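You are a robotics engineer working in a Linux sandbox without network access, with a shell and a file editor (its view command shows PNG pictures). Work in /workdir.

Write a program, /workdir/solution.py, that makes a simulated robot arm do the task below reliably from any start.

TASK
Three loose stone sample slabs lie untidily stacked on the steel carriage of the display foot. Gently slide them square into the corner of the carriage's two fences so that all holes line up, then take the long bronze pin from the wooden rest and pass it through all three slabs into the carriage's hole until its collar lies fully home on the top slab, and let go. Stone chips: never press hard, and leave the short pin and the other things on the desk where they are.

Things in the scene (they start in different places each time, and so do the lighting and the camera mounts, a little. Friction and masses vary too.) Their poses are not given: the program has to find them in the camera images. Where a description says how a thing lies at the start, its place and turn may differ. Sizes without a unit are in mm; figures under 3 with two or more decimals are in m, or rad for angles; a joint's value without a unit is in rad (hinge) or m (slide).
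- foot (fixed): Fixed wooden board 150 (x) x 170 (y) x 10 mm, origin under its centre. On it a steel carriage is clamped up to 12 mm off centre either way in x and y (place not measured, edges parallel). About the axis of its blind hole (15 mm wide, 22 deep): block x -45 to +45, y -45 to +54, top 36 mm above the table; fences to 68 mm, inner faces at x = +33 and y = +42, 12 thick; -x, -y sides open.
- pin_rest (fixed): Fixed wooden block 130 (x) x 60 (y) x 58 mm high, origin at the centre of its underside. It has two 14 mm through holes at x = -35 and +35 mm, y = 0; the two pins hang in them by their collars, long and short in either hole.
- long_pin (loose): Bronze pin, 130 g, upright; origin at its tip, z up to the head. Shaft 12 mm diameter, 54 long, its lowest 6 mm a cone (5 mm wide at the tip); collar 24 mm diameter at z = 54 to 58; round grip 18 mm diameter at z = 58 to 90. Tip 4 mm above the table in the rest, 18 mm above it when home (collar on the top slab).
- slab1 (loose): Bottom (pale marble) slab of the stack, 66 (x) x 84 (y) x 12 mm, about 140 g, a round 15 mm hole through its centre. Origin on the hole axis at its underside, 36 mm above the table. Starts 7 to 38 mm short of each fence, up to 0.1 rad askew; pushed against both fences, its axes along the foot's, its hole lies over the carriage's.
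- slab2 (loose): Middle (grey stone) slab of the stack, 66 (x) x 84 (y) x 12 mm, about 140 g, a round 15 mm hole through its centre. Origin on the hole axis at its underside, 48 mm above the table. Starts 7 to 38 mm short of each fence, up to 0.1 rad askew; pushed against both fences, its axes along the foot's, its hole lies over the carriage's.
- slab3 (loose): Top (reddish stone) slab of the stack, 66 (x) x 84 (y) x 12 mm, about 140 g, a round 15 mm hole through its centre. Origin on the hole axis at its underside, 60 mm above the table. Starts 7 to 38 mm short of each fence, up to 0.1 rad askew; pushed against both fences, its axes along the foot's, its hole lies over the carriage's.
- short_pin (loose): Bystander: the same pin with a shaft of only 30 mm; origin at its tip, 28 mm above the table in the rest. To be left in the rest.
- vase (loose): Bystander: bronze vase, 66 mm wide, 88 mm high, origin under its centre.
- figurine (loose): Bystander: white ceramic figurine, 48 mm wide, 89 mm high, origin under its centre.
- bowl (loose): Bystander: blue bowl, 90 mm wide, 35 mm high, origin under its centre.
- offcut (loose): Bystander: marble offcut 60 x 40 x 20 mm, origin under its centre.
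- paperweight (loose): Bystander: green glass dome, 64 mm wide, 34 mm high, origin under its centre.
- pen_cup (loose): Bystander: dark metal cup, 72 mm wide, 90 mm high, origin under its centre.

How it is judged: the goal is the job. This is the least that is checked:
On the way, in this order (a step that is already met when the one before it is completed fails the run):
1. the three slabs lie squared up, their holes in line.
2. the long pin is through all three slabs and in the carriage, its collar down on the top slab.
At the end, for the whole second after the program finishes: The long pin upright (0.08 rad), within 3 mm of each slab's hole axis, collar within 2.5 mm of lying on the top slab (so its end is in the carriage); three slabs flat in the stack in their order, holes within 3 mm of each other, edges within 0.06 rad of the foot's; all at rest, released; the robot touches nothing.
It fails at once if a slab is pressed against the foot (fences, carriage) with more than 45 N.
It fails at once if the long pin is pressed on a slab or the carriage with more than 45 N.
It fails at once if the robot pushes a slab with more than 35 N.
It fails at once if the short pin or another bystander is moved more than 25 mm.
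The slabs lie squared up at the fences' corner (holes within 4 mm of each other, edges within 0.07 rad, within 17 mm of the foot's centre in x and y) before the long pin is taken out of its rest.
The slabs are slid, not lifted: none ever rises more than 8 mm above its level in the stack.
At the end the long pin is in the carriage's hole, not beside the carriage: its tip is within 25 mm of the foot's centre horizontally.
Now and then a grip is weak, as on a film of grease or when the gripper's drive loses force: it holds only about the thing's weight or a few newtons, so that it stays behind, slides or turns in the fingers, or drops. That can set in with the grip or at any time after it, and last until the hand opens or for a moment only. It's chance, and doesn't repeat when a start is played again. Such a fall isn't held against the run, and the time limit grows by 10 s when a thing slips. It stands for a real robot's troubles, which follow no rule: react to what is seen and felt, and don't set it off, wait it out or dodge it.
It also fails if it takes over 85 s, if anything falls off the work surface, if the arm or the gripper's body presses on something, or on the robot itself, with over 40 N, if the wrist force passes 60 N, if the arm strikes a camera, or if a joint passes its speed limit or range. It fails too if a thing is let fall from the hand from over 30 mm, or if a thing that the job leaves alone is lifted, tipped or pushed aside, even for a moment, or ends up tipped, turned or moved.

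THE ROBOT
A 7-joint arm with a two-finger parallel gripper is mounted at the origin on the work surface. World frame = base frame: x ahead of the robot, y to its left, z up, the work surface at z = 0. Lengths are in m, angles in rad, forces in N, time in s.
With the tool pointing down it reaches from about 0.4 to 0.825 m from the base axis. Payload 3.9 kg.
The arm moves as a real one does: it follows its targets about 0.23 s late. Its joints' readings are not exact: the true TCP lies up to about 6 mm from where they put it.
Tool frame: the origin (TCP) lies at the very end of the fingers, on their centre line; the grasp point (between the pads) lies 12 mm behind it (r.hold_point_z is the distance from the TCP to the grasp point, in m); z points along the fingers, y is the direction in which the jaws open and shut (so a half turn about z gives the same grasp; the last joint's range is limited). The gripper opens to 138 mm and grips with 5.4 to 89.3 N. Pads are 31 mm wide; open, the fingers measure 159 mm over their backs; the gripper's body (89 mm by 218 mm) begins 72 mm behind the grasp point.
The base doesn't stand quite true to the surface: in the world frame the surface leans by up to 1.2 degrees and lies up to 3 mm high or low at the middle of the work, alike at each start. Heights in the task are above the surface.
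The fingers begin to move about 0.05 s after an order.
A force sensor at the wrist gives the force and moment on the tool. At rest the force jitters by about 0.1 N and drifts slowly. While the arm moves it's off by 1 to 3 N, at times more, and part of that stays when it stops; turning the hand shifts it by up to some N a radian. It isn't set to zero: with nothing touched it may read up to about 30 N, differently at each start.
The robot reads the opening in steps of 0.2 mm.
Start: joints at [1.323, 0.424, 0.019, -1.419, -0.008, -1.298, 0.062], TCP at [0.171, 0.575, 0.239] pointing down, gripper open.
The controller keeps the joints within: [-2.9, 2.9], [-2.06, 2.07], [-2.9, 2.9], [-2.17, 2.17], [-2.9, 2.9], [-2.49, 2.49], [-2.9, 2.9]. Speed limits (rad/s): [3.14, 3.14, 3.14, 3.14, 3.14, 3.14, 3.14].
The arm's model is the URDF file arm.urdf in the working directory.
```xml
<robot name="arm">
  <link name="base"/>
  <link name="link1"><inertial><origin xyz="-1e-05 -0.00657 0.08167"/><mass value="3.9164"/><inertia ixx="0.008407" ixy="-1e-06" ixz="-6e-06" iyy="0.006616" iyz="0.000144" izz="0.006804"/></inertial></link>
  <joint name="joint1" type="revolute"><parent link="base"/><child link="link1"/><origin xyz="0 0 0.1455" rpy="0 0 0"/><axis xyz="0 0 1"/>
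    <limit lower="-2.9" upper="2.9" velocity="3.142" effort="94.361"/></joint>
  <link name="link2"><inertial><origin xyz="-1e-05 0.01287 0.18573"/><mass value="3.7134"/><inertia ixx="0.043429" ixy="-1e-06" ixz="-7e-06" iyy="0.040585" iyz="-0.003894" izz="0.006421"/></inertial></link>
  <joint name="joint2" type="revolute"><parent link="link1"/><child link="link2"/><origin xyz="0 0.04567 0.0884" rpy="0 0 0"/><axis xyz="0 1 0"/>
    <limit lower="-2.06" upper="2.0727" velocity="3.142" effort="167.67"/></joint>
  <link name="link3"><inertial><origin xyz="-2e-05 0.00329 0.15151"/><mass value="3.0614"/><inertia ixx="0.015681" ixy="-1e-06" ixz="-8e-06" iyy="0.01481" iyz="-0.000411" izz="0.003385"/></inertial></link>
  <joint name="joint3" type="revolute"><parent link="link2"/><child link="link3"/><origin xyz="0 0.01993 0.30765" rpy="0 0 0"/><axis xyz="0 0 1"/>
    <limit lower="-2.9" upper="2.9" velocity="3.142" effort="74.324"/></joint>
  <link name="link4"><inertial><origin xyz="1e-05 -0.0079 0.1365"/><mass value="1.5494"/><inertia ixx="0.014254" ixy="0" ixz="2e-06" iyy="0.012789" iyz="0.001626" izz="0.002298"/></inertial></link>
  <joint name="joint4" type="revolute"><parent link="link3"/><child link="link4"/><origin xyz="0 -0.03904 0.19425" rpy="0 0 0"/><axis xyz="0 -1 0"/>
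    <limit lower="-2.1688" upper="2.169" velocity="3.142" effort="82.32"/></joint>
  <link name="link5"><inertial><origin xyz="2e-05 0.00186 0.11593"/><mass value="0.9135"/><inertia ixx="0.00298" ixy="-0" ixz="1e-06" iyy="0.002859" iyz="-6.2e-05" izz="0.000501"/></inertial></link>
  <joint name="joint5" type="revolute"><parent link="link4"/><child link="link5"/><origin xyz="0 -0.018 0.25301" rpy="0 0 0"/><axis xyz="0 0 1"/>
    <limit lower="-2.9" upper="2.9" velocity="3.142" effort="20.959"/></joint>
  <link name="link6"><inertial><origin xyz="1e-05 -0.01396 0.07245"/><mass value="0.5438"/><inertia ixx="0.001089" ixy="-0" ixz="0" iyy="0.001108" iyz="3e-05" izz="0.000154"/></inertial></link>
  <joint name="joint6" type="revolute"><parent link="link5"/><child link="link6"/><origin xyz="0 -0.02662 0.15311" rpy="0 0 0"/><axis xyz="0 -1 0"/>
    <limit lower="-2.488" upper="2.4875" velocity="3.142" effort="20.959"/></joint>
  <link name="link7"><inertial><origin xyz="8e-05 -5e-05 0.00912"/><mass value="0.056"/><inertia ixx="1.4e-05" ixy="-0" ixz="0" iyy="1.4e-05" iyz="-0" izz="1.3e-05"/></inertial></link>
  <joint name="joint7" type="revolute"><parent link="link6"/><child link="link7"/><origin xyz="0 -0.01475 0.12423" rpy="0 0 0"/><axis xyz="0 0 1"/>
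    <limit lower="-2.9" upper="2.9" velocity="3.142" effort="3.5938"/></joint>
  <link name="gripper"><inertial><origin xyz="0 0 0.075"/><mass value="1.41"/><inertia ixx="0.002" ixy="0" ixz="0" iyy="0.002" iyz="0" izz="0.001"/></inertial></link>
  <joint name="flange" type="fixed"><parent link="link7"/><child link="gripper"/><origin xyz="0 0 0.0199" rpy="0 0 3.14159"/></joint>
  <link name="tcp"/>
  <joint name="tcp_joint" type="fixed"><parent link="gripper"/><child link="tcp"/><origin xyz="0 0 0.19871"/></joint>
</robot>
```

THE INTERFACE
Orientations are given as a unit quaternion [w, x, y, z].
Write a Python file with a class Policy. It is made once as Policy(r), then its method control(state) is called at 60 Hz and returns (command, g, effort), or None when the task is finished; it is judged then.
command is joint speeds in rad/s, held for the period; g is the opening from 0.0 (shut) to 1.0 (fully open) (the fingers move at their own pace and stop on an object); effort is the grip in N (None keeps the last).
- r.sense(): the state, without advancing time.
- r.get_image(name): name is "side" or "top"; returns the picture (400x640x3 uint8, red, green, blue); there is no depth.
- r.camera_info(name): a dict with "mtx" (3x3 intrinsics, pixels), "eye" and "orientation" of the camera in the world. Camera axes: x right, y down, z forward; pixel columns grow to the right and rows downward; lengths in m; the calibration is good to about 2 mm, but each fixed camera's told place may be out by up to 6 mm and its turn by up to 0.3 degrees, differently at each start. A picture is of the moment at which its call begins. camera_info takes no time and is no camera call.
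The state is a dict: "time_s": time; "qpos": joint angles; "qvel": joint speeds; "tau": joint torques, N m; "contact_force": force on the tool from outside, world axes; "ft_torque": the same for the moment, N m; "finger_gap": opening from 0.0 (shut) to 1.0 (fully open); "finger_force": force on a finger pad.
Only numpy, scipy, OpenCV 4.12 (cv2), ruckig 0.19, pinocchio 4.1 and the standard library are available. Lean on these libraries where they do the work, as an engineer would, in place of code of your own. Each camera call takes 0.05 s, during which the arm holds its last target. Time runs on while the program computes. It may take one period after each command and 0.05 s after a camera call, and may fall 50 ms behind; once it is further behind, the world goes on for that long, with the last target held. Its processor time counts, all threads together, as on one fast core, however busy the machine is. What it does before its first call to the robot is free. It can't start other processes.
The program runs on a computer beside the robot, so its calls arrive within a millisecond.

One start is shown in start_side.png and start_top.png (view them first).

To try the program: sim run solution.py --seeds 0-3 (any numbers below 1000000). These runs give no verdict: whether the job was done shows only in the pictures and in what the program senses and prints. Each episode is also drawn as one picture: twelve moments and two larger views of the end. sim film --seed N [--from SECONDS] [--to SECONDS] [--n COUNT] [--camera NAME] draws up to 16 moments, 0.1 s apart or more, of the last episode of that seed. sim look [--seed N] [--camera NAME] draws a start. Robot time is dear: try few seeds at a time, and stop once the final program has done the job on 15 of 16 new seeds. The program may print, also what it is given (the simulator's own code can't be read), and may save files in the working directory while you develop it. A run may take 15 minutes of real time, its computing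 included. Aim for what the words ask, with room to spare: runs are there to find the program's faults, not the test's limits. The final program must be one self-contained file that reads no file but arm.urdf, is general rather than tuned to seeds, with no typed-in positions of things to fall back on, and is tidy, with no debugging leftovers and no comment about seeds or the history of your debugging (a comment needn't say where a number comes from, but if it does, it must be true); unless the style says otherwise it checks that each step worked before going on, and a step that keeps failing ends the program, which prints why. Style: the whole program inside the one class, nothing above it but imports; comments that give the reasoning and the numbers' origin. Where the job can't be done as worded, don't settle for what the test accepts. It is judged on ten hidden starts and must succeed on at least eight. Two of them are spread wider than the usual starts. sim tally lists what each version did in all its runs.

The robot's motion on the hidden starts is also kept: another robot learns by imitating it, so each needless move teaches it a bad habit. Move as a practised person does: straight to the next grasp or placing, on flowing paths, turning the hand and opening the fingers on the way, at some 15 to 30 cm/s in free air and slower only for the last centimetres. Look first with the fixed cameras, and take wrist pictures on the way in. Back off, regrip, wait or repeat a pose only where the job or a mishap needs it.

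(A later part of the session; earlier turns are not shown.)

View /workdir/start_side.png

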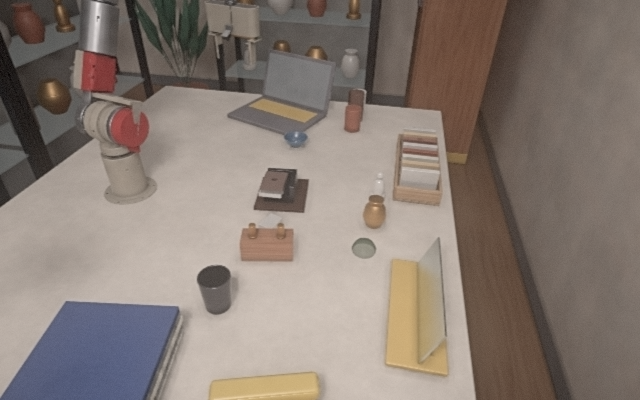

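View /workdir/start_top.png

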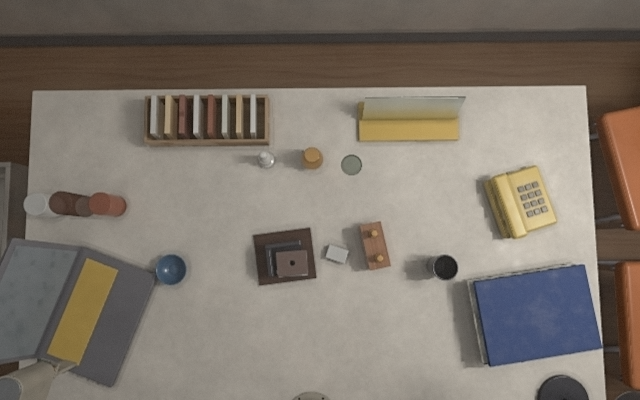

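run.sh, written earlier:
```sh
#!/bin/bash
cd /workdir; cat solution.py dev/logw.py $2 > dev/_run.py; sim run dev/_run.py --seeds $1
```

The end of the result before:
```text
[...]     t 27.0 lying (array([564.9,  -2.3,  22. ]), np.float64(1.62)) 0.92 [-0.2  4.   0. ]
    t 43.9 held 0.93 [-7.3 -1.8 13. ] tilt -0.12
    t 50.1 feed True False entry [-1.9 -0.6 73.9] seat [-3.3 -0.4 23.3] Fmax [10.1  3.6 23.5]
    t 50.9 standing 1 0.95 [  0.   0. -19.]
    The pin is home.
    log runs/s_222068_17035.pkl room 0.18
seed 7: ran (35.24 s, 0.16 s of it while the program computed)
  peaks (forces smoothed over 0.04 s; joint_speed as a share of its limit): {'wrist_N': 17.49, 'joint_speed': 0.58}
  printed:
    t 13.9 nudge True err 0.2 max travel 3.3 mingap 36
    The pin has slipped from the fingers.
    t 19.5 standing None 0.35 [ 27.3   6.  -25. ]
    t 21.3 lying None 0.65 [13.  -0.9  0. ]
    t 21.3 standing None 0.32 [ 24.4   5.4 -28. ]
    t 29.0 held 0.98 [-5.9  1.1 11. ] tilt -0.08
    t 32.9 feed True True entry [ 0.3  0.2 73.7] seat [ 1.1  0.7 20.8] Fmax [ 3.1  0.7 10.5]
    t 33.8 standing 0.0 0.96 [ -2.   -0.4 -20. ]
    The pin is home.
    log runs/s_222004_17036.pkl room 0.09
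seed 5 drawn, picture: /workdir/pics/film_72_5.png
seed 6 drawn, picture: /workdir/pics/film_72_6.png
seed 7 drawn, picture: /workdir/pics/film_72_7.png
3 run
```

```bash
cd /workdir; PYTHONPATH=dev python3 - <<'E'
from ed import *
import ed
ed.s=ed.s.replace("self.depth_doubt = 0.005","self.depth_doubt = self.SEEN_DEPTH").replace("self.depth_doubt = 0.001","self.depth_doubt = self.FELT_DEPTH")
rep("self.depth_doubt < 0.002","self.depth_doubt == self.FELT_DEPTH")
rep("""    # How far a pin may be from where it's expected: by the camera, and once one pin has been felt.
    FIRST_DOUBT, LATER_DOUBT = 0.007, 0.003

""","")
rep("""    # How far the camera may correct""","""    # --- Doubts ---
    # How far a pin may be from where it's expected: by the camera, and once one pin has been felt.
    FIRST_DOUBT, LATER_DOUBT = 0.007, 0.003
    # How well the height of the held pin's tip is known: gripped at a known height, or only seen.
    FELT_DEPTH, SEEN_DEPTH = 0.001, 0.008
    # How far the camera may correct""")
rep("""            speed = (0.06 if depth < -0.008 - self.depth_doubt else 0.018 if depth < 0.002 + self.depth_doubt else
                     0.035 if depth < self.SHAFT - 0.005 - self.depth_doubt else 0.012)
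""","""            if depth < 0.002 + self.depth_doubt:
                speed = 0.06 if depth < -0.008 - self.depth_doubt else 0.018
            else:
                speed = 0.035 if depth < self.SHAFT - 0.005 - 2 * self.depth_doubt else 0.012
""")
rep("z = self.STACK_TOP + 0.003\n","z = self.STACK_TOP + self.TIP_BELOW - self.SHAFT\n")
rep("# The jaws close along the prop's face, above its top;","# The jaws close along the prop's face, above even a collar that hangs on the stack's edge;\n        #")
rep("# The camera is good to about 3 mm sideways and 5 mm in height.","# The camera is good to about 3 mm sideways and 6 mm in height.")
save()
E
cat > dev/vt2.py <<'E'
import sys;sys.path.insert(0,'.')
from common import *
from solution import Policy
np.set_printoptions(precision=3,suppress=True)
class R:
    def __init__(s,d): s.d=d
    def camera_info(s,n): return s.d[n+'_i']
    def get_image(s,n): return s.d[n][np.random.randint(4)]
for k,d in enumerate(load()):
    s=Policy(R(d));s.survey();sy=s.local([*s.slab[:2],0])[1]
    x,y=np.mgrid[-.08:.015:20j,-.087:0:30j];P=s.place(s.carriage,np.dstack([x,y+sy,0*x]))
    dist=np.linalg.norm(np.maximum(np.abs(s.relative(s.rest,P)[...,:2])-s.REST_HALF,0),axis=-1).min()
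    print(k,s.rest,'clear %.0f'%(dist*1e3),end=' | ' if k%2==0 else '\n')
E
python3 dev/vt2.py; dev/run.sh 100-107 | cut -c1-200 | tee o.txt
```

```text
0 [0.614 0.12  0.424] clear 273 | 1 [ 0.576 -0.065  0.425] clear 24
2 [0.588 0.294 0.598] clear 462 | 3 [0.491 0.183 0.22 ] clear 299
4 [ 0.542  0.194 -0.289] clear 280 | 5 [ 0.598 -0.187 -0.21 ] clear 105
6 [0.507 0.163 0.259] clear 277 | 7 [ 0.455 -0.041  0.246] clear 9
8 [0.458 0.117 0.487] clear 312 | 9 [ 0.472 -0.274  0.479] clear 320
10 [0.552 0.096 0.414] clear 253 | 11 [ 0.569  0.19  -0.076] clear 475
12 [ 0.512 -0.193 -0.104] clear 257 | 13 [ 0.599 -0.229 -0.32 ] clear 387
14 [ 0.494 -0.1    0.432] clear 58 | 15 [ 0.445  0.204 -0.341] clear 374
16 [ 0.552  0.14  -0.854] clear 192 | 17 [0.551 0.3   0.165] clear 504
18 [ 0.596 -0.128  0.126] clear 171 | 19 [ 0.589 -0.234  0.061] clear 317
20 [ 0.594  0.112 -0.171] clear 173 | 21 [ 0.53   0.233 -0.081] clear 469
22 [ 0.581 -0.074 -0.231] clear 86 | 23 [ 0.646  0.079 -0.236] clear 228
seed 100: ran (27.57 s, 0.15 s of it while the program computed)
  peaks (forces smoothed over 0.04 s; joint_speed as a share of its limit): {'wrist_N': 22.26, 'joint_speed': 0.58}
  printed:
    t 5.0 shift [3.3 0.3] F 19.8 z 42.1 car 0.665 0.245 0.08 el 0.0
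    t 9.4 shift [-0.9 10.7] F 15.6 z 42.3 car 0.668 0.245 0.08 el 0.0
    square [2.2 1.8] 0.005 fit 0.78
    t 15.4 nudge True err -1.8 max travel 3.2 mingap 32
    t 22.2 held 0.98 [0. 0. 5.] tilt 0.00
    t 25.2 feed True True entry [-0.  -0.4 73.9] seat [-0.3 -0.7 14.7] Fmax [0.8 1.1 7.3]
    t 26.1 standing -3 0.91 [  0.   0. -23.]
    The pin is home.
    log runs/s_222199_19692.pkl room 0.19
seed 101: ran (28.97 s, 0.1 s of it while the program computed)
  peaks (forces smoothed over 0.04 s; joint_speed as a share of its limit): {'wrist_N': 16.17, 'joint_speed': 0.58}
  printed:
    t 4.3 shift [1.6 0.1] F 14.3 z 41.2 car 0.588 0.235 0.06 el 0.0
    t 8.1 shift [-0.3  4. ] F 14.3 z 42.2 car 0.590 0.235 0.06 el 0.0
    square [1.4 1.5] -0.013 fit 0.94
    t 13.4 nudge False err -1.9 max travel 1.6 mingap 37
    t 17.1 nudge True err -1.2 max travel 3.2 mingap 26
    t 23.6 held 0.96 [2.  0.1 6. ] tilt 0.00
    t 26.6 feed True True entry [-0.2 -0.2 73.3] seat [-0.1 -0.2 15.4] Fmax [1.  0.8 7.3]
    t 27.5 standing -2 0.92 [  2.    0.3 -22. ]
    The pin is home.
    log runs/s_222201_19693.pkl room 0.30
seed 102: ran (31.27 s, 0.12 s of it while the program computed)
  peaks (forces smoothed over 0.04 s; joint_speed as a share of its limit): {'wrist_N': 16.28, 'joint_speed': 0.58}
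  printed:
    t 6.0 shift [-7.9 -0.9] F 14.4 z 41.9 car 0.652 -0.223 0.12 el 0.0
    t 10.3 shift [-0.   0.3] F 14.2 z 43.1 car 0.644 -0.224 0.12 el 0.0
    square [-1.6 -0.2] -0.000 fit 0.81
    t 15.7 nudge False err 2.1 max travel 1.5 mingap 45
    t 19.6 nudge True err -1.2 max travel 3.4 mingap 25
    t 25.9 held 0.92 [-3.  -0.4 -2. ] tilt 0.00
    t 28.9 feed True True entry [-0.2 -0.1 73.4] seat [-0.3 -0.2 15.5] Fmax [0.8 0.9 6.8]
    t 29.8 standing 1 0.94 [ -2.   -0.4 -19. ]
    The pin is home.
    log runs/s_222206_19694.pkl room 0.26
seed 103: ran (25.17 s, 0.12 s of it while the program computed)
  peaks (forces smoothed over 0.04 s; joint_speed as a share of its limit): {'wrist_N': 17.68, 'joint_speed': 0.58}
  printed:
    t 4.4 shift [-1.  -0.3] F 15.6 z 41.3 car 0.620 0.255 0.25 el -0.1
    t 7.9 shift [ 1.5 -5.7] F 14.3 z 42.5 car 0.619 0.254 0.25 el -0.1
    square [4.8 2.9] -0.006 fit 0.92
    t 13.5 nudge True err -2.6 max travel 3.3 mingap 31
    t 19.8 held 0.98 [-1.  -0.3  4. ] tilt 0.00
    t 22.9 feed True True entry [-0.1 -0.9 73.7] seat [-0.3 -0.2 15.1] Fmax [1.  1.1 7.5]
    t 23.7 standing -2 0.94 [ -1.   -0.1 -22. ]
    The pin is home.
    log runs/s_222192_19695.pkl room 0.10
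seed 104: ran (26.92 s, 0.06 s of it while the program computed)
  peaks (forces smoothed over 0.04 s; joint_speed as a share of its limit): {'wrist_N': 16.23, 'joint_speed': 0.58}
  printed:
    t 5.7 shift [ 4.6 -1.2] F 14.1 z 41.9 car 0.621 -0.075 -0.26 el 0.0
    t 9.5 shift [0.7 2.6] F 14.1 z 41.9 car 0.626 -0.077 -0.26 el 0.0
    square [0.5 2.6] -0.004 fit 0.94
    t 15.4 nudge True err -3.4 max travel 3.3 mingap 31
    t 21.6 held 0.92 [ 1.9 -0.5 -1. ] tilt 0.00
    t 24.6 feed True True entry [-0.  -1.1 73.6] seat [-0.3 -0.3 16.1] Fmax [1.1 0.9 7.3]
    t 25.5 standing 1 0.90 [  2.9   0.5 -19. ]
    The pin is home.
    log runs/s_222270_20806.pkl room 0.23
seed 105: ran (30.87 s, 0.11 s of it while the program computed)
  peaks (forces smoothed over 0.04 s; joint_speed as a share of its limit): {'wrist_N': 15.85, 'joint_speed': 0.58}
  printed:
    t 5.6 shift [-6.2  0. ] F 14.1 z 41.1 car 0.652 -0.233 -0.00 el -0.4
    t 9.2 shift [-0.  -6.9] F 14.0 z 43.4 car 0.646 -0.233 -0.00 el -0.4
    square [-0.6 -0.1] -0.002 fit 0.97
    t 14.8 nudge False err -1.5 max travel 1.4 mingap 37
    t 19.0 nudge True err -0.9 max travel 3.2 mingap 26
    t 25.5 held 0.93 [-1. -0. -4.] tilt 0.00
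    t 28.6 feed True True entry [-0.2  0.1 73.7] seat [-0.6 -0.  15.1] Fmax [0.9 0.8 8.1]
    t 29.4 standing -1 0.94 [ -1.   -0.2 -21. ]
    The pin is home.
    log runs/s_222282_21358.pkl room 0.08
seed 106: ran (29.19 s, 0.11 s of it while the program computed)
  peaks (forces smoothed over 0.04 s; joint_speed as a share of its limit): {'wrist_N': 20.32, 'joint_speed': 0.7}
  printed:
    t 4.8 shift [-1.3  0. ] F 18.1 z 42.0 car 0.633 0.121 -0.03 el 0.0
    t 9.1 shift [0.2 6.5] F 18.0 z 42.8 car 0.632 0.121 -0.03 el 0.0
    square [0.2 1. ] 0.004 fit 1.00
    t 14.3 nudge False err -0.2 max travel 1.5 mingap 40
    t 18.0 nudge True err -1.0 max travel 3.3 mingap 26
    t 23.8 held 0.94 [ 1. -0.  6.] tilt 0.00
    t 26.9 feed True True entry [-0.3  0.6 73.6] seat [ 0.4 -0.2 15.1] Fmax [0.7 0.7 7.2]
    t 27.7 standing -2 0.93 [  2.    0.2 -22. ]
    The pin is home.
    log runs/s_222283_21361.pkl room 0.31
seed 107: ran (29.3 s, 0.08 s of it while the program computed)
  peaks (forces smoothed over 0.04 s; joint_speed as a share of its limit): {'wrist_N': 18.28, 'joint_speed': 0.58}
  printed:
    t 6.6 shift [-0.5 -0.1] F 16.2 z 42.3 car 0.547 -0.266 0.16 el 0.0
    t 11.1 shift [-1.2  7.6] F 14.0 z 42.6 car 0.546 -0.266 0.16 el 0.0
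    square [-1.  -0.4] 0.007 fit 1.00
    t 17.6 nudge True err -2.0 max travel 3.3 mingap 33
    t 24.0 held 0.84 [-1.  -0.2  1. ] tilt 0.00
    t 27.0 feed True True entry [-0.1 -0.1 73.8] seat [ 0.6 -0.9 16.1] Fmax [1.2 1.3 8.4]
    t 27.9 standing 0.0 0.88 [ -0.9  -0.3 -20. ]
    The pin is home.
    log runs/s_222290_21785.pkl room 0.19
seed 100 drawn, picture: /workdir/pics/film_80_100.png
seed 101 drawn, picture: /workdir/pics/film_80_101.png
seed 102 drawn, picture: /workdir/pics/film_80_102.png
seed 103 drawn, picture: /workdir/pics/film_80_103.png
seed 104 drawn, picture: /workdir/pics/film_80_104.png
seed 105 drawn, picture: /workdir/pics/film_80_105.png
seed 106 drawn, picture: /workdir/pics/film_80_106.png
seed 107 drawn, picture: /workdir/pics/film_80_107.png
8 run
```

```bash
cd /workdir; cat solution.py; ls pics | tail -20
```

```bash
cd /workdir; sim tally | tail -30; cat dev/run.sh dev/drop.py dev/logw.py
```

```text
from collections import deque

import cv2
import numpy as np
import pinocchio as pin
from ruckig import ControlInterface, InputParameter, OutputParameter, Result, Ruckig, Synchronization
from scipy.spatial.transform import Rotation


class Policy:
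    """Square three slabs into the fences' corner, find the long pin by feel, and pin the stack.

    The job is a generator that yields once per control period. All places are in the desk
    frame: the frame of the arm's joint readings, tilted so that z is the height over the desk.
    A pose on the desk is (x, y, yaw); the hand's is (x, y, z, yaw, pitch, joint 3).
    """

    class Failed(Exception):
        """A step kept failing; the message says why."""

    # --- The arm and its cell ---
    DT = 1 / 60
    # The controller's first target. The first reading is still settling, up to 0.01 rad off it.
    START = np.array([1.323, 0.424, 0.019, -1.419, -0.008, -1.298, 0.062])
    # The arm's lag measures as 0.08 s of delay plus a 0.15 s filter; leading the path undoes most of the filter.
    LEAD = 0.13
    # The desk's lean and height, the same at each start: a plane fitted to six fingertip touches.
    DESK_TURN = Rotation.from_rotvec([-0.0017, 0.01885, 0]).as_matrix()
    DESK_ORIGIN = np.array([0, 0, 0.0069])
    # Touches also showed the fingertips 1.8 mm lower than read per radian of elbow swing.
    ELBOW_SAG = 0.0018
    FREE_SPEED = 0.28
    FULL_OPENING = 0.138
    # From the TCP to the fingers' sides and to a shut finger's back, as they act in a stalled push:
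    # calibrated against where the pin then found the hole.
    FINGER_REACH = np.array([0.0138, 0.0108])

    # --- Sizes from the task ---
    SLAB_HALF, STACK_TOP = np.array([0.033, 0.042]), 0.072
    REST_HALF, REST_TOP = np.array([0.065, 0.03]), 0.058
    BOARD_HALF, BOARD_TOP = np.array([0.075, 0.085]), 0.01
    SHAFT, COLLAR, PIN_LENGTH = 0.054, 0.004, 0.090
    HEAD_RADIUS, COLLAR_RADIUS = 0.009, 0.012
    # The pin as (height above the tip, radius) at both ends of its cone, shaft, collar and head.
    PIN_PARTS = (((0, 0.0025), (0.006, 0.006)), ((0.006, 0.006), (0.054, 0.006)),
                 ((0.054, 0.012), (0.058, 0.012)), ((0.058, 0.009), (0.090, 0.009)))

    # --- Heights of the fingertips ---
    PUSH_Z = 0.0415   # between the carriage (36 mm) and the top of the lowest slab (48 mm)
    NUDGE_Z = 0.087   # the top 7 mm of a pin's head in the rest
    CLEAR_Z = 0.12    # over the tallest thing about, the pins' heads at 94 mm
    CARRY_Z = 0.185   # the same for the tip of the held pin, even if it has slid down a little
    # The fingertips stop 2.5 mm over the collar, so the pin can't slide up further than that.
    TIP_BELOW = SHAFT + COLLAR + 0.0025

    # --- Doubts ---
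    # How far a pin may be from where it's expected: by the camera, and once one pin has been felt.
    FIRST_DOUBT, LATER_DOUBT = 0.007, 0.003
    # How well the height of the held pin's tip is known: gripped at a known height, or only seen.
    FELT_DEPTH, SEEN_DEPTH = 0.001, 0.008
    # How far the camera may correct the pitch of a leaning hand; an upright one has twice the room.
    SPARE_PITCH = 0.12

    UP = np.array([0.0, 0.0, 1.0])

    def __init__(self, r):
        self.r = r
        self.model = pin.buildModelFromUrdf("arm.urdf")
        self.data = self.model.createData()
        self.tcp = self.model.getFrameId("tcp")
        self.q_path, self.q_sent = self.START.copy(), self.START.copy()
        p, R = self.forward(self.START)
        self.goal = np.array([*p, np.arctan2(R[1, 0], R[0, 0]), 0, self.START[2]])
        self.planner, self.path, self.next_path = Ruckig(6, self.DT), InputParameter(6), OutputParameter(6)
        self.path.current_position = self.goal
        # Braking harder than this throws the links across the joints' backlash.
        self.path.max_acceleration = [0.5, 0.5, 0.7, 4, 2, 1.5]
        self.path.max_jerk = [3, 3, 5, 20, 10, 8]
        # Height runs on its own clock, so that rising, crossing and descending merge into arcs.
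        self.path.per_dof_synchronization = [Synchronization.No if axis == 2 else Synchronization.Phase
                                             for axis in range(6)]
        self.aim(speed=self.FREE_SPEED)
        self.opening, self.effort = self.FULL_OPENING, 30.0
        self.gripping = self.felt_home = False
        self.wrenches, self.trail = deque(maxlen=12), deque(maxlen=10)
        self.steps = self.job()

    def control(self, state):
        self.p, self.R = self.forward(state["qpos"])
        self.gap = state["finger_gap"] * self.FULL_OPENING
        # finger_force is the mean over both fingers, and far quieter than the wrist sensor.
        self.touch = 2 * state["finger_force"]
        self.wrenches.append(np.array([state["contact_force"], state["ft_torque"]]) @ self.DESK_TURN)
        self.trail.append(self.p)
        try:
            next(self.steps)
        except StopIteration:
            return None
        except self.Failed as why:
            print("Giving up:", why)
            return None
        self.arrived = self.planner.update(self.path, self.next_path) == Result.Finished
        self.next_path.pass_to_input(self.path)
        q = self.inverse(self.path.current_position, self.q_path)
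        if self.joint_room(q) < 0:
            print("Giving up: the path runs into a joint's limit")
            return None
        # Staying inside the limits keeps q_sent equal to the controller's own target.
        ahead = np.clip(q + self.LEAD * (q - self.q_path) / self.DT,
                        self.model.lowerPositionLimit + 0.02, self.model.upperPositionLimit - 0.02)
        speeds = np.clip((ahead - self.q_sent) / self.DT, -2.5, 2.5)
        self.q_path, self.q_sent = q, self.q_sent + speeds * self.DT
        return speeds, float(np.clip(self.opening / self.FULL_OPENING, 0, 1)), self.effort

    # ------------------------------------------------------------------ the job

    def job(self):
        self.survey()
        for _ in range(3):
            yield from self.square_stack()
            yield from self.reach_for_nudge(self.pins[0], self.FIRST_DOUBT)
            if self.stack_looks_square():
                break
        else:
            raise self.Failed("the slabs won't lie square in the corner")
        yield from self.find_long_pin()
        attempt = self.pin_from_rest()
        for _ in range(5):
            yield from self.watch_grip(attempt)
            attempt = yield from self.next_attempt()
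            if attempt is None:
                print("The pin is home.")
                return
        raise self.Failed("the pin kept slipping or sticking")

    def square_stack(self):
        """Push the stack to the +x fence with the fingers' sides, then to the +y fence with a finger's back."""
        yaw = self.carriage[2]
        # The lower slabs stick out up to 9 mm past the top one; the camera is good to about 14 mm.
        x_home, y_home = -self.SLAB_HALF - self.FINGER_REACH
        slab_x, slab_y, _ = self.local([*self.slab[:2], 0])
        x_out, y_out = x_home + slab_x - 0.025, y_home + slab_y - 0.023
        x_round = x_home - 0.016
        tightest = min(self.at(x_out, slab_y, self.PUSH_Z), self.at(x_round, y_out, self.PUSH_Z),
                       self.pins[0] * 0.96 + self.REST_TOP * self.UP, key=lambda p: np.linalg.norm(p[:2]))
        # Swinging the elbow sideways lets the hand come nearer the base; swing it no more than needed.
        elbow = self.first_in_reach([*tightest, yaw, 0, swing] for swing in np.arange(0, -1.55, -0.1))[5]
        # Fingers 30 mm apart give two contacts, which turn skewed slabs square as they slide.
        yield from self.hop(self.at(x_out, slab_y + 0.004), self.PUSH_Z, yaw=yaw, elbow=elbow, opening=0.03)
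        yield from self.move(within=0.006)
        yield from self.push(0, x_home, hug=0.0)
        self.opening = 0.0
        yield from self.move(xy=self.at(x_round, y_out), z=self.PUSH_Z, speed=0.15, within=0.02)
        yield from self.move(xy=self.at(-0.002, y_out), within=0.01)
        yield from self.push(1, y_home, hug=0.25)

    def push(self, axis, home, hug):
        """Push along a carriage axis until the slabs stall at the fence, then draw clear of them.

        The arm gives unevenly under load, so a straight command would drag the slabs sideways and
        bear down on them until they lock. The hand steers by force instead: it takes its weight
        off them, and leans on the other fence with the share `hug` of the push.
        """
        axes = self.place((0, 0, self.carriage[2]), np.eye(3))
        ahead, aside = axes[axis], axes[1 - axis]
        zero = self.wrench(12)
        while True:
            short = home - self.local(self.p)[axis]
            velocity = ahead * (0.05 if short > 0.02 and self.touch < 6 else 0.018)
            if self.touch:
                force = self.force_since(zero, 0.2)
                velocity += aside * np.clip(0.005 * (force @ aside + hug * self.touch), -0.015, 0.015)
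                rise = 0.008 if self.p[2] < self.PUSH_Z + 0.002 else 0.0
                velocity[2] = np.clip(0.0018 * (force[2] - 0.7), -0.003 if self.p[2] > self.PUSH_Z else 0.0, rise)
            else:
                zero += 0.1 * (self.wrench(1) - zero)
            self.creep(velocity)
            # Turning a skewed slab against the fence takes up to 12 N; home is more than that with no headway.
            if self.touch > 20 or (self.touch > 14 and (self.p - self.trail[0]) @ ahead < 0.0004):
                break
            if short < -0.025:
                raise self.Failed("the push met no fence")
            yield
        self.halt()
        if short > 0.022:
            raise self.Failed("the slabs jammed short of the fence")
        self.shift_scene(-short * ahead)
        # A finger that rises or opens while it still presses would take the slabs along.
        yield from self.move(xy=self.p - 0.014 * ahead, speed=0.1, within=0.004)
        for _ in range(60):
            if self.touch == 0 and self.local(self.p)[axis] < home - 0.004:
                return
            yield
        raise self.Failed("the fingers won't come clear of the slabs")

    def find_long_pin(self):
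        """Only the heads show and they are alike, so tell the pins by their play, lifting neither."""
        for turn, index in enumerate((0, 1, 0)):
            if turn:
                yield from self.reach_for_nudge(self.pins[index], self.LATER_DOUBT)
            is_long, centre = yield from self.nudge(self.pins[index], hasty=turn == 0)
            if is_long:
                self.long_pin = centre + self.REST_TOP * self.UP
                return
            self.pins += centre - self.pins[index]
            # The hand swerves inwards as it starts to rise; centring it keeps the pad off the pin.
            yield from self.move(xy=centre - 0.004 * self.outward, speed=0.1, within=0.004)
        raise self.Failed("neither pin has the long one's play")

    def reach_for_nudge(self, place, doubt):
        """Straddle a pin's head off centre, so that only the outer finger meets it on closing."""
        # The jaws lie along the arm's reach: across it the hand would float off in the backlash.
        self.outward = self.rest * [1, 1, 0] / np.linalg.norm(self.rest[:2])
        bearing = self.bearing(self.outward)
        offset = doubt + 0.008   # room for the pin's play and the hand's give
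        yield from self.hop(place - offset * self.outward, self.NUDGE_Z, early=0.008,
                            over=self.CLEAR_Z if self.goal[2] < self.STACK_TOP else 0.106,
                            yaw=bearing + np.copysign(np.pi / 2, self.goal[3] - bearing),
                            opening=2 * (offset + self.HEAD_RADIUS + doubt + 0.002))
        yield from self.move()
        yield from self.settle(0.001)

    def nudge(self, place, hasty):
        """Lean a pin in its hole with one pad. Returns whether it's the long one, and where it now stands.

        The head gives until the shaft's end meets the wall of the hole, where the force steps up,
        and then on to a hard stop. Measured: step and stop after 0.7 and 2.6 mm for the long
        pin, 1.5 and 4.6 mm for the short. If `hasty`, a pin with no step by 1.2 mm is let go at
        once, which leans the short pin by only 3 degrees. A pin is called long only at its stop.
        """
        wide, first, leaning, give = self.opening, None, [], 0.0
        while True:
            self.opening -= (0.024 if first is None else 0.012) * self.DT
            yield
            pad = self.p @ self.outward + self.gap / 2
            if self.gap < 2 * self.HEAD_RADIUS + 0.001:
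                raise self.Failed("the pin isn't where the camera put it")
            if first is None:
                first = pad if self.touch else None
                continue
            give = first - pad - 0.00012 * self.touch   # less the contacts' own 0.12 mm/N
            if give < 0.0005:
                leaning = leaning[-2:] + [self.touch]
            no_step = hasty and give > 0.0011 and self.touch < 1.3 * max(leaning, default=0)
            hasty = hasty and give <= 0.0011
            if no_step or give > 0.0033 or self.touch > (3.5 if give > 0.002 else 7):
                break
        self.opening = wide
        # With very high friction a pin stays stuck at its step, which tells them apart as well.
        is_long = not no_step and (0.002 < give <= 0.0033 or give < 0.0011)
        slid = 0.0011 if give > 0.002 else 0.0
        yield from self.wait(0.1)
        return is_long, place + (first - self.HEAD_RADIUS - slid - place @ self.outward) * self.outward

    def pin_from_rest(self):
        # The jaws turn across the nudge: that fixed the pin along the pads, closing fixes it between them.
        yield from self.take_upright_pin(self.long_pin, self.bearing(self.outward))
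        # Gently at first: the hand swerves a few millimetres while the joints reverse.
        self.aim(z=self.CARRY_Z, speed=0.07)
        while self.tip()[2] < self.REST_TOP - 0.015:
            if self.tip()[2] > self.REST_TOP - self.SHAFT + 0.012:
                self.aim(speed=self.FREE_SPEED)
            if self.touch < 1.6 * self.effort:
                # The grip has lost force while the pin is still safe in its hole: put it back and regrip.
                self.aim_to_stop()
                yield from self.set_down(self.long_pin[2] + self.TIP_BELOW - self.SHAFT)
                return
            yield
        yield from self.carry_and_insert(self.carriage[2], 0.0, self.goal[5], clear=0.155)

    def take_upright_pin(self, collar, yaw):
        """Grip the head of a pin that stands in a hole with the underside of its collar at `collar`."""
        self.opening = 0.046
        yield from self.move(xy=collar, z=collar[2] + self.TIP_BELOW - self.SHAFT, yaw=yaw, speed=0.08)
        yield from self.settle(0.0007)
        yield from self.close_jaws()
        self.tip_in_hand = np.array([(collar - self.p) @ self.R[:, 0], 0, self.TIP_BELOW])
< truncated lines 278-623 >
...M_CCOEFF_NORMED)
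        cell = np.array(np.unravel_index(scores.argmax(), scores.shape)) - n
        return float(scores.max()), 0.001 * cell @ plane

    def bronze_gain(self, name, image):
        """Where a picture is more bronze than at the start."""
        return np.maximum(self.bronzeness(image) - self.bronze_at_start[name], 0)

    @staticmethod
    def bronzeness(image):
        """Green over blue: about 0.3 for the pin, under 0.1 for the desk, stone, steel and fingers."""
        return np.log((image[..., 1] + 20) / (image[..., 2] + 20))

    def shift_scene(self, shift):
        """A touch has shown the cameras' error: move them and all they saw by `shift`."""
        for pose in (self.foot, self.carriage, self.slab, self.rest, *self.pins, self.cameras["top"][1]):
            pose[:2] += shift[:2]

    def picture(self, name):
        return self.r.get_image(name).astype(np.float32)

    def camera(self, info):
        """A camera as (matrix from a ray in the desk frame to a pixel, eye)."""
        R = self.DESK_TURN.T @ Rotation.from_quat(np.roll(info["orientation"], -1)).as_matrix()
        return np.asarray(info["mtx"]) @ R.T, self.DESK_TURN.T @ (np.asarray(info["eye"]) - self.DESK_ORIGIN)

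    def sample(self, name, image, points):
        """The image's values at a two-dimensional array of points in space."""
        matrix, eye = self.cameras[name]
        pixels = ((points - eye) @ matrix.T).astype(np.float32)
        return cv2.remap(image, pixels[..., :2] / pixels[..., 2:], None, cv2.INTER_LINEAR,
                         borderMode=cv2.BORDER_REPLICATE)

    def plan_view(self, name, image, pose, z, n, step):
        """The level plane at height z, n cells to each side of a pose; rows run along its x, columns its y."""
        matrix, eye = self.cameras[name]
        corner, next_row, next_column = self.place(pose, np.array([[-n, -n, 0], [1 - n, -n, 0], [-n, 1 - n, 0]]) * step)
        H = matrix @ np.column_stack([next_column - corner, next_row - corner, corner + z * self.UP - eye])
        return cv2.warpPerspective(image, H, (2 * n + 1, 2 * n + 1), flags=cv2.INTER_LINEAR | cv2.WARP_INVERSE_MAP,
                                   borderMode=cv2.BORDER_REPLICATE)

    def peak(self, score, pose, step):
        """The pose of the best cell of a score map that is centred on `pose`."""
        cell = np.array(np.unravel_index(score.argmax(), score.shape)) - len(score) // 2
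        return np.r_[self.place(pose, [*cell * step, 0])[:2], pose[2]]

    def find_rectangle(self, feature, half, z, plain):
        """The rectangle within reach whose weakest side stands out most; `plain` penalises a busy inside."""
        step, n = 0.005, 110
        a, b = np.round(half / step).astype(int)
        below_camera = self.cameras["top"][1][:2]
        x, y = np.ogrid[-n:n + 1, -n:n + 1]
        found = []
        for yaw in np.arange(-1.5, 1.6, 0.1):
            frame = (*below_camera, yaw)
            view = self.plan_view("top", feature, frame, z, n, step)
            strips = ((cv2.blur(view, (2 * b - 3, 1)), a, 0), (cv2.blur(view, (1, 2 * a - 3)), b, 1))
            sides = [np.roll(strip, sign * (edge - 1), axis) - np.roll(strip, sign * (edge + 2), axis)
                     for strip, edge, axis in strips for sign in (1, -1)]
            inside = (2 * b - 3, 2 * a - 3)
            spread = np.sqrt(np.abs(cv2.blur(view ** 2, inside) - cv2.blur(view, inside) ** 2))
            score = np.min(sides, 0) + 0.25 * np.mean(sides, 0) - plain * spread
            base = self.relative(frame, np.zeros(3))
            reach = np.hypot(x * step - base[0], y * step - base[1])
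            score[(reach < 0.35) | (reach > 0.8) | (np.hypot(x, y) > n - b - 3)] = -np.inf
            found.append((score.max(), self.peak(score, frame, step)))
        return max(found, key=lambda item: item[0])[1]

    def fit_outline(self, feature, pose, half, heights, search):
        """Refine a box's pose on the fall of `feature` across its silhouette in the top camera.

        Returns the pose and the share of the edge points that lie within 1.5 mm of the outline.
        """
        corners = np.array([[1, -1, 0], [1, 1, 0], [-1, 1, 0], [-1, -1, 0], [1, -1, 0]]) * [*half, 0]
        normals = np.repeat([[1, 0, 0], [0, 1, 0], [-1, 0, 0], [0, -1, 0]], 16, axis=0)
        points = np.vstack([np.linspace(0.9 * a + 0.1 * b, 0.1 * a + 0.9 * b, 16) for a, b in zip(corners, corners[1:])])
        # A side that faces the camera shows, so there the silhouette is its lower edge.
        eye = self.relative(pose, self.cameras["top"][1])
        points[:, 2] = np.where(np.sum((eye - points) * normals, 1) > 0, *heights)
        # Unknowns: shift in x and y, turn, and an even swelling of the outline by blur.
        A = np.c_[normals[:, :2], np.cross(points, normals)[:, 2], np.ones(len(points))]
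        for reach in (search, 0.005, 0.004):
            across = np.arange(-reach - 0.002, reach + 0.0021, 0.0005)
            profile = self.sample("top", feature, self.place(pose, points[:, None] + across[:, None] * normals[:, None]))
            fall = np.maximum(profile[:, :-8] - profile[:, 8:], 0) + 1e-9
            crest = np.maximum(fall - 0.6 * fall.max(1, keepdims=True), 0)
            offsets = crest @ across[4:-4] / crest.sum(1)
            weights = strength = np.minimum(fall.max(1) / np.median(fall.max(1)), 1)
            for _ in range(5):
                change = np.linalg.lstsq(A * weights[:, None], offsets * weights, rcond=None)[0]
                misses = offsets - A @ change
                weights = strength / np.hypot(1, misses / 0.001)
            pose = np.r_[self.place(pose, [*change[:2], 0])[:2], pose[2] + change[2]]
        return pose, np.mean(np.abs(misses) < 0.0015)

    def find_fences(self, steeliness, foot):
        """The carriage's pose from the L of the fences' tops, searched to 15 mm about the foot's centre."""
        x, y = np.mgrid[-65:66, -65:66]
        off_ridge = np.where((x > -40) & (y > -40), np.maximum(x - 39, y - 48), 99)
        bands = ((abs(off_ridge) <= 5, 1), (abs(off_ridge - 8.5) < 2, -0.5), (abs(off_ridge + 8.5) < 2, -0.5))
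        template = sum(weight * band / band.sum() for band, weight in bands).astype(np.float32)
        view = self.plan_view("top", steeliness, foot, 0.068, 80, 0.001)
        return self.peak(cv2.matchTemplate(view, template, cv2.TM_CCORR), foot, 0.001)

    def find_hole(self, name, image, near):
        """The top slab's hole, a spot in an even ring, within 32 mm of a pose; and how clearly it stands out."""
        grey = np.log(self.plan_view(name, image, near, self.STACK_TOP, 56, 0.001).mean(2) + 5)
        radius = np.hypot(*np.mgrid[-24:25, -24:25])
        disc, ring = radius < 7, (radius > 12) & (radius < 24)

        def mean(values, mask):
            return cv2.matchTemplate(values, (mask / mask.sum()).astype(np.float32), cv2.TM_CCORR)
        level = mean(grey, ring)
        spot = np.abs(mean(grey ** 2, disc) - 2 * level * mean(grey, disc) + level ** 2) ** 0.5
        contrast = spot / (np.abs(mean(grey ** 2, ring) - level ** 2) ** 0.5 + 0.02)
        return self.peak(contrast, near, 0.001), contrast.max()

    def find_slab(self, image, near):
        """The top slab's pose and fit in the top camera: from its hole, then the outline of its colour."""
        pose, _ = self.find_hole("top", image, near)
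        colour = np.median(self.plan_view("top", image, pose, self.STACK_TOP, 22, 0.001), (0, 1))
        likeness = -np.minimum(np.linalg.norm(image - colour, axis=2) / np.linalg.norm(colour), 0.3)
        return self.fit_outline(likeness, pose, self.SLAB_HALF, (self.STACK_TOP,) * 2, 0.007)

    # ------------------------------------------------------------------ moving

    def hop(self, xy, z, over=CLEAR_Z, clear=0.098, early=0.03, opening=None, **turns):
        """An arc: rise to `over`, set off once past `clear`, and start down to z `early` before the end."""
        self.aim(z=over, speed=self.FREE_SPEED)
        while self.p[2] < clear:
            yield
        if opening is not None:
            self.opening = opening
        here = self.goal.copy()
        self.aim(xy=xy, **turns)
        there = self.goal.copy()
        # A straight line between far places cuts too close to the base for the elbow: bow it outwards.
        way = (there - here)[:2]
        share = -here[:2] @ way / max(way @ way, 1e-9)
        if 0.2 < share < 0.8 and np.linalg.norm(here[:2] + share * way) < 0.44:
            self.goal = (here + there) / 2
            self.aim(xy=self.goal[:2] * 0.5 / np.linalg.norm(self.goal[:2]))
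            while self.left(2) > 0.13:
                yield
            self.goal = there
            self.aim()
        while self.left(2) > early:
            yield
        self.aim(z=z)

    def move(self, within=0.0, **target):
        """Go to a target; with `within`, hand over that far before it so the next move blends in."""
        self.aim(**target)
        while not self.arrived and self.left(3) >= within:
            yield

    def aim(self, xy=None, z=None, yaw=None, pitch=None, elbow=None, speed=None):
        if xy is not None:
            self.goal[:2] = xy[:2]
        for axis, value in enumerate((z, yaw, pitch, elbow), 2):
            if value is not None:
                self.goal[axis] = value
        if speed is not None:
            self.path.max_velocity = [speed, speed, speed, 1.8, 1.0, 0.8]
        self.path.control_interface = ControlInterface.Position
        self.path.target_position, self.path.target_velocity = self.goal, [0.0] * 6
        self.arrived = False

    def creep(self, velocity):
        self.path.control_interface = ControlInterface.Velocity
        self.path.target_velocity = [*velocity, 0, 0, 0]

    def aim_to_stop(self):
        velocity = np.array(self.path.current_velocity)
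        self.goal = self.path.current_position + 0.35 * velocity
        self.aim()

    def halt(self, along=None):
        """Stop dead; `along` a direction, also take back what the path has run ahead of the hand."""
        self.goal = np.array(self.path.current_position)
        if along is not None:
            self.goal[:3] += along * ((self.p - self.goal[:3]) @ along)
        self.path.current_position = self.goal
        self.path.current_velocity = self.path.current_acceleration = [0.0] * 6
        self.q_path = self.inverse(self.goal, self.q_path)
        self.aim()

    def left(self, axes):
        return np.linalg.norm((self.goal - self.path.current_position)[:axes])

    def settle(self, tolerance, axes=3):
        """Give the controller up to 0.8 s to work off the backlash."""
        for _ in range(48):
            if np.linalg.norm((self.p - self.goal[:3])[:axes]) < tolerance:
                return
            yield

    def wait(self, seconds):
        for _ in range(round(seconds / self.DT)):
            yield

    def wrench(self, count):
        """Force and moment at the wrist, as two rows, over the last `count` readings."""
        return np.mean(list(self.wrenches)[-count:], 0)

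    def force_since(self, zero, lever):
        """The force on the hand. Acting `lever` straight below the sensor, its level part shows best in the moment."""
        force, moment = self.wrench(2) - zero
        if abs(self.goal[4]) > 0.02:
            return force
        return np.cross(self.UP, moment) / lever + force[2] * self.UP

    # ------------------------------------------------------------------ geometry

    @staticmethod
    def place(pose, points):
        """Points given in a pose's frame, in the desk frame."""
        c, s = np.cos(pose[2]), np.sin(pose[2])
        return np.asarray(points, float) @ np.array([[c, s, 0], [-s, c, 0], [0, 0, 1]]) + [pose[0], pose[1], 0]

    def at(self, x, y, z=0.0):
        """A point given about the carriage's hole."""
        return self.place(self.carriage, [x, y, z])

    def relative(self, pose, points):
        """Points of the desk frame, in a pose's frame."""
        return self.place((0, 0, -pose[2]), np.asarray(points) - [*pose[:2], 0])

    def local(self, point):
        return self.relative(self.carriage, point)

    def inside(self, points, pose, half):
        return np.all(np.abs(self.relative(pose, points)[..., :2]) < half, axis=-1)

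    def ground(self, point):
        """The height of what lies under a point."""
        tops = ((self.carriage, self.SLAB_HALF, self.STACK_TOP), (self.rest, self.REST_HALF, self.REST_TOP),
                (self.foot, self.BOARD_HALF, self.BOARD_TOP))
        return max([top for pose, half, top in tops if self.inside(point, pose, half)], default=0.0)

    @staticmethod
    def bearing(point):
        return np.arctan2(point[1], point[0])

    @staticmethod
    def hand_turn(yaw, pitch):
        return Rotation.from_euler("ZYX", [yaw, pitch, np.pi]).as_matrix()

    def forward(self, q):
        pin.framesForwardKinematics(self.model, self.data, q)
        frame = self.data.oMf[self.tcp]
        p = self.DESK_TURN.T @ (frame.translation - self.DESK_ORIGIN) + self.ELBOW_SAG * q[2] * self.UP
        return p, self.DESK_TURN.T @ frame.rotation

    def inverse(self, hand, q, rounds=2):
        """Newton steps from q on the six joints other than joint 3, which the hand's pose names."""
        q, free = q.copy(), [0, 1, 3, 4, 5, 6]
        q[2] = hand[5]
        wanted = self.hand_turn(hand[3], hand[4])
        for _ in range(rounds):
            p, R = self.forward(q)
            error = np.r_[self.DESK_TURN @ (hand[:3] - p), self.DESK_TURN @ pin.log3(wanted @ R.T)]
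            J = pin.computeFrameJacobian(self.model, self.data, q, self.tcp, pin.LOCAL_WORLD_ALIGNED)[:, free]
            q[free] += np.clip(J.T @ np.linalg.solve(J @ J.T + 1e-5 * np.eye(6), error), -0.4, 0.4)
        return q

    def joint_room(self, q):
        return np.minimum(q - self.model.lowerPositionLimit, self.model.upperPositionLimit - q).min()

    def first_in_reach(self, hands):
        """The first of some poses of the hand that the arm can take, well inside its joints' limits."""
        for hand in map(np.array, hands):
            q = self.q_path
            for between in np.linspace(self.path.current_position, hand, 8):
                q = self.inverse(between, q)
            q = self.inverse(hand, q, rounds=3)
            # Joints 4 and 6 must stay bent: straight, they are singular.
            if (self.joint_room(q) > 0.06 and max(q[3], q[5]) < -0.4
                    and np.linalg.norm(self.forward(q)[0] - hand[:3]) < 0.001):
                return hand
        raise self.Failed("the work is out of the arm's reach")
film_66_4.png
film_69_6.png
film_69_7.png
film_69_8.png
film_72_5.png
film_72_6.png
film_72_7.png
film_80_100.png
film_80_101.png
film_80_102.png
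film_80_103.png
film_80_104.png
film_80_105.png
film_80_106.png
film_80_107.png
look_1.png
look_2.png
look_3.png
part_0_2.png
part_1_3.png
```

```text
versions 1-8: 36 runs
version 9, dev/_p3.py: 4 runs, on seeds 8-11; peak wrist force 18 N, highest fall 0 mm, largest shift of a thing to be left alone 1 mm
version 10, dev/_run.py: 1 runs, on seeds 8; peak wrist force 11 N, highest fall 0 mm, largest shift of a thing to be left alone 0 mm
version 11, dev/_run.py: 8 runs, on seeds 12-19; peak wrist force 20 N, highest fall 122 mm, largest shift of a thing to be left alone 0 mm
version 12, dev/_run.py: 4 runs, on seeds 14-17; peak wrist force 19 N, highest fall 0 mm, largest shift of a thing to be left alone 0 mm
version 13, dev/_run.py: 2 runs, on seeds 2-3; peak wrist force 16 N, highest fall 96 mm, largest shift of a thing to be left alone 0 mm
version 14, dev/_run.py: 2 runs, on seeds 20-21; peak wrist force 16 N, highest fall 0 mm, largest shift of a thing to be left alone 0 mm
version 15, dev/_run.py: 2 runs, on seeds 2-3; peak wrist force 18 N, highest fall 0 mm, largest shift of a thing to be left alone 0 mm
version 16, dev/_run.py: 2 runs, on seeds 2-3; peak wrist force 41 N, highest fall 85 mm, largest shift of a thing to be left alone 63 mm
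version 17, dev/_run.py: 4 runs, on seeds 3-6; peak wrist force 46 N, highest fall 96 mm, largest shift of a thing to be left alone 11 mm
version 18, dev/_run.py: 4 runs, on seeds 4,6-8; peak wrist force 18 N, highest fall 108 mm, largest shift of a thing to be left alone 9 mm
version 19, dev/_run.py: 3 runs, on seeds 5-7; peak wrist force 27 N, highest fall 96 mm, largest shift of a thing to be left alone 0 mm
version 20, dev/_run.py: 8 runs, on seeds 100-107; peak wrist force 22 N, highest fall 0 mm, largest shift of a thing to be left alone 0 mm
The program as it stands hasn't run.
#!/bin/bash
cd /workdir; cat solution.py dev/logw.py $2 > dev/_run.py; sim run dev/_run.py --seeds $1
class Policy(Policy):
    frac=.55
    def control(s,st):
        if s.gripping and not hasattr(s,'tdrop') and s.p[2]>.15 and np.linalg.norm(s.p[:2]-s.carriage[:2])<s.frac*np.linalg.norm(s.long_pin[:2]-s.carriage[:2]):
            s.tdrop=st['time_s']
        o=super().control(st)
        if o and hasattr(s,'tdrop') and st['time_s']<s.tdrop+.25: o=(o[0],.022/.138,o[2])
        return o

import pickle, os, time
np.set_printoptions(precision=1,suppress=True,linewidth=200)
class Policy(Policy):
    def __init__(s,r):
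        s.log=[];s.pics=[];s.m=[];super().__init__(r)
    def control(s,st):
        s.t=st['time_s']
        out=super().control(st)
        s.log.append(np.r_[st['time_s'],s.path.current_position[:3],s.p,st['contact_force'],st['ft_torque'],st['finger_gap'],st['finger_force'],s.opening/.138,s.q_path,st['qpos']])
        if out is None or len(s.log)==4800:
            if out is None: s.picture('top');s.picture('side')
            f='runs/s_%d_%d.pkl'%(time.time()%1e6,os.getpid())
            for g in('last.pkl',f): pickle.dump((np.array(s.log),s.pics),open(g,'wb'))
            print('log',f,'room %.2f'%min(s.joint_room(l[16:23]) for l in s.log))
        return out
    def picture(s,c):
        im=super().picture(c)
        s.pics.append((c,im.astype(np.uint8),{k:(v[0].copy(),v[1].copy()) for k,v in s.cameras.items()},(s.p,s.R),s.t,{k:np.copy(getattr(s,k,0)) for k in('carriage','tip_in_hand','long_pin','rest','foot')}))
        return im
    def shift_scene(s,d):
        print('t %.1f shift'%s.t,d[:2]*1e3,'F %.1f z %.1f'%(s.touch,s.p[2]*1e3),'car %.3f %.3f %.2f el %.1f'%(*s.carriage,s.goal[5]));super().shift_scene(d)
    def find_slab(s,im,near):
        p,f=super().find_slab(im,near)
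        if s.t>1: print('square',s.local([*p[:2],0])[:2]*1e3,'%.3f fit %.2f'%(p[2]-s.carriage[2],f))
        return p,f
    def nudge(s,place,hasty):
        n=len(s.log);a=yield from super().nudge(place,hasty)
        L=np.array(s.log[n:]);L=L[np.argmax(L[:,14]>0):];pad=L[:,4:7]@s.outward+L[:,13]*.069;tr=(pad[0]-pad)*1e3
        print('t %.1f nudge'%s.t,a[0],'err %.1f max travel %.1f mingap %.0f'%((a[1]-place)@s.outward*1e3,tr.max(),L[:,13].min()*138));return a
    def match_pin(s,*a):
        o=super().match_pin(*a);s.m.append(o);return o
    def best(s):
        if not s.m: return ''
        o=max(s.m,key=lambda x:x[0]);s.m=[];return '%.2f %s'%(o[0],o[1]*1e3)
    def look_at_held_pin(s,trust_touch):
        o=super().look_at_held_pin(trust_touch);print('t %.1f held'%s.t,s.best(),'tilt %.2f'%o);return o
    def standing_height(s):
        o=super().standing_height();print('t %.1f standing'%s.t,o and round(o*1e3),s.best());return o
    def find_lying_pin(s,im):
        o=super().find_lying_pin(im);print('t %.1f lying'%s.t,o and (o[0]*1e3,round(o[1],2)),s.best());return o
    def feed(s):
        n=len(s.log);a=yield from super().feed()
        L=np.array(s.log[n:]);i=L[:,6].argmin();off=s.R@s.tip_in_hand;loc=np.array([s.local(p+off) for p in L[:,4:7]])*1e3
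        j=max(np.argmax(loc[:,2]<74),8)
        print('t %.1f feed'%s.t,a,s.felt_home,'entry',loc[j],'seat',loc[i],'Fmax',np.abs(L[j:,7:10]-L[j-8:j,7:10].mean(0)).max(0));return a
```

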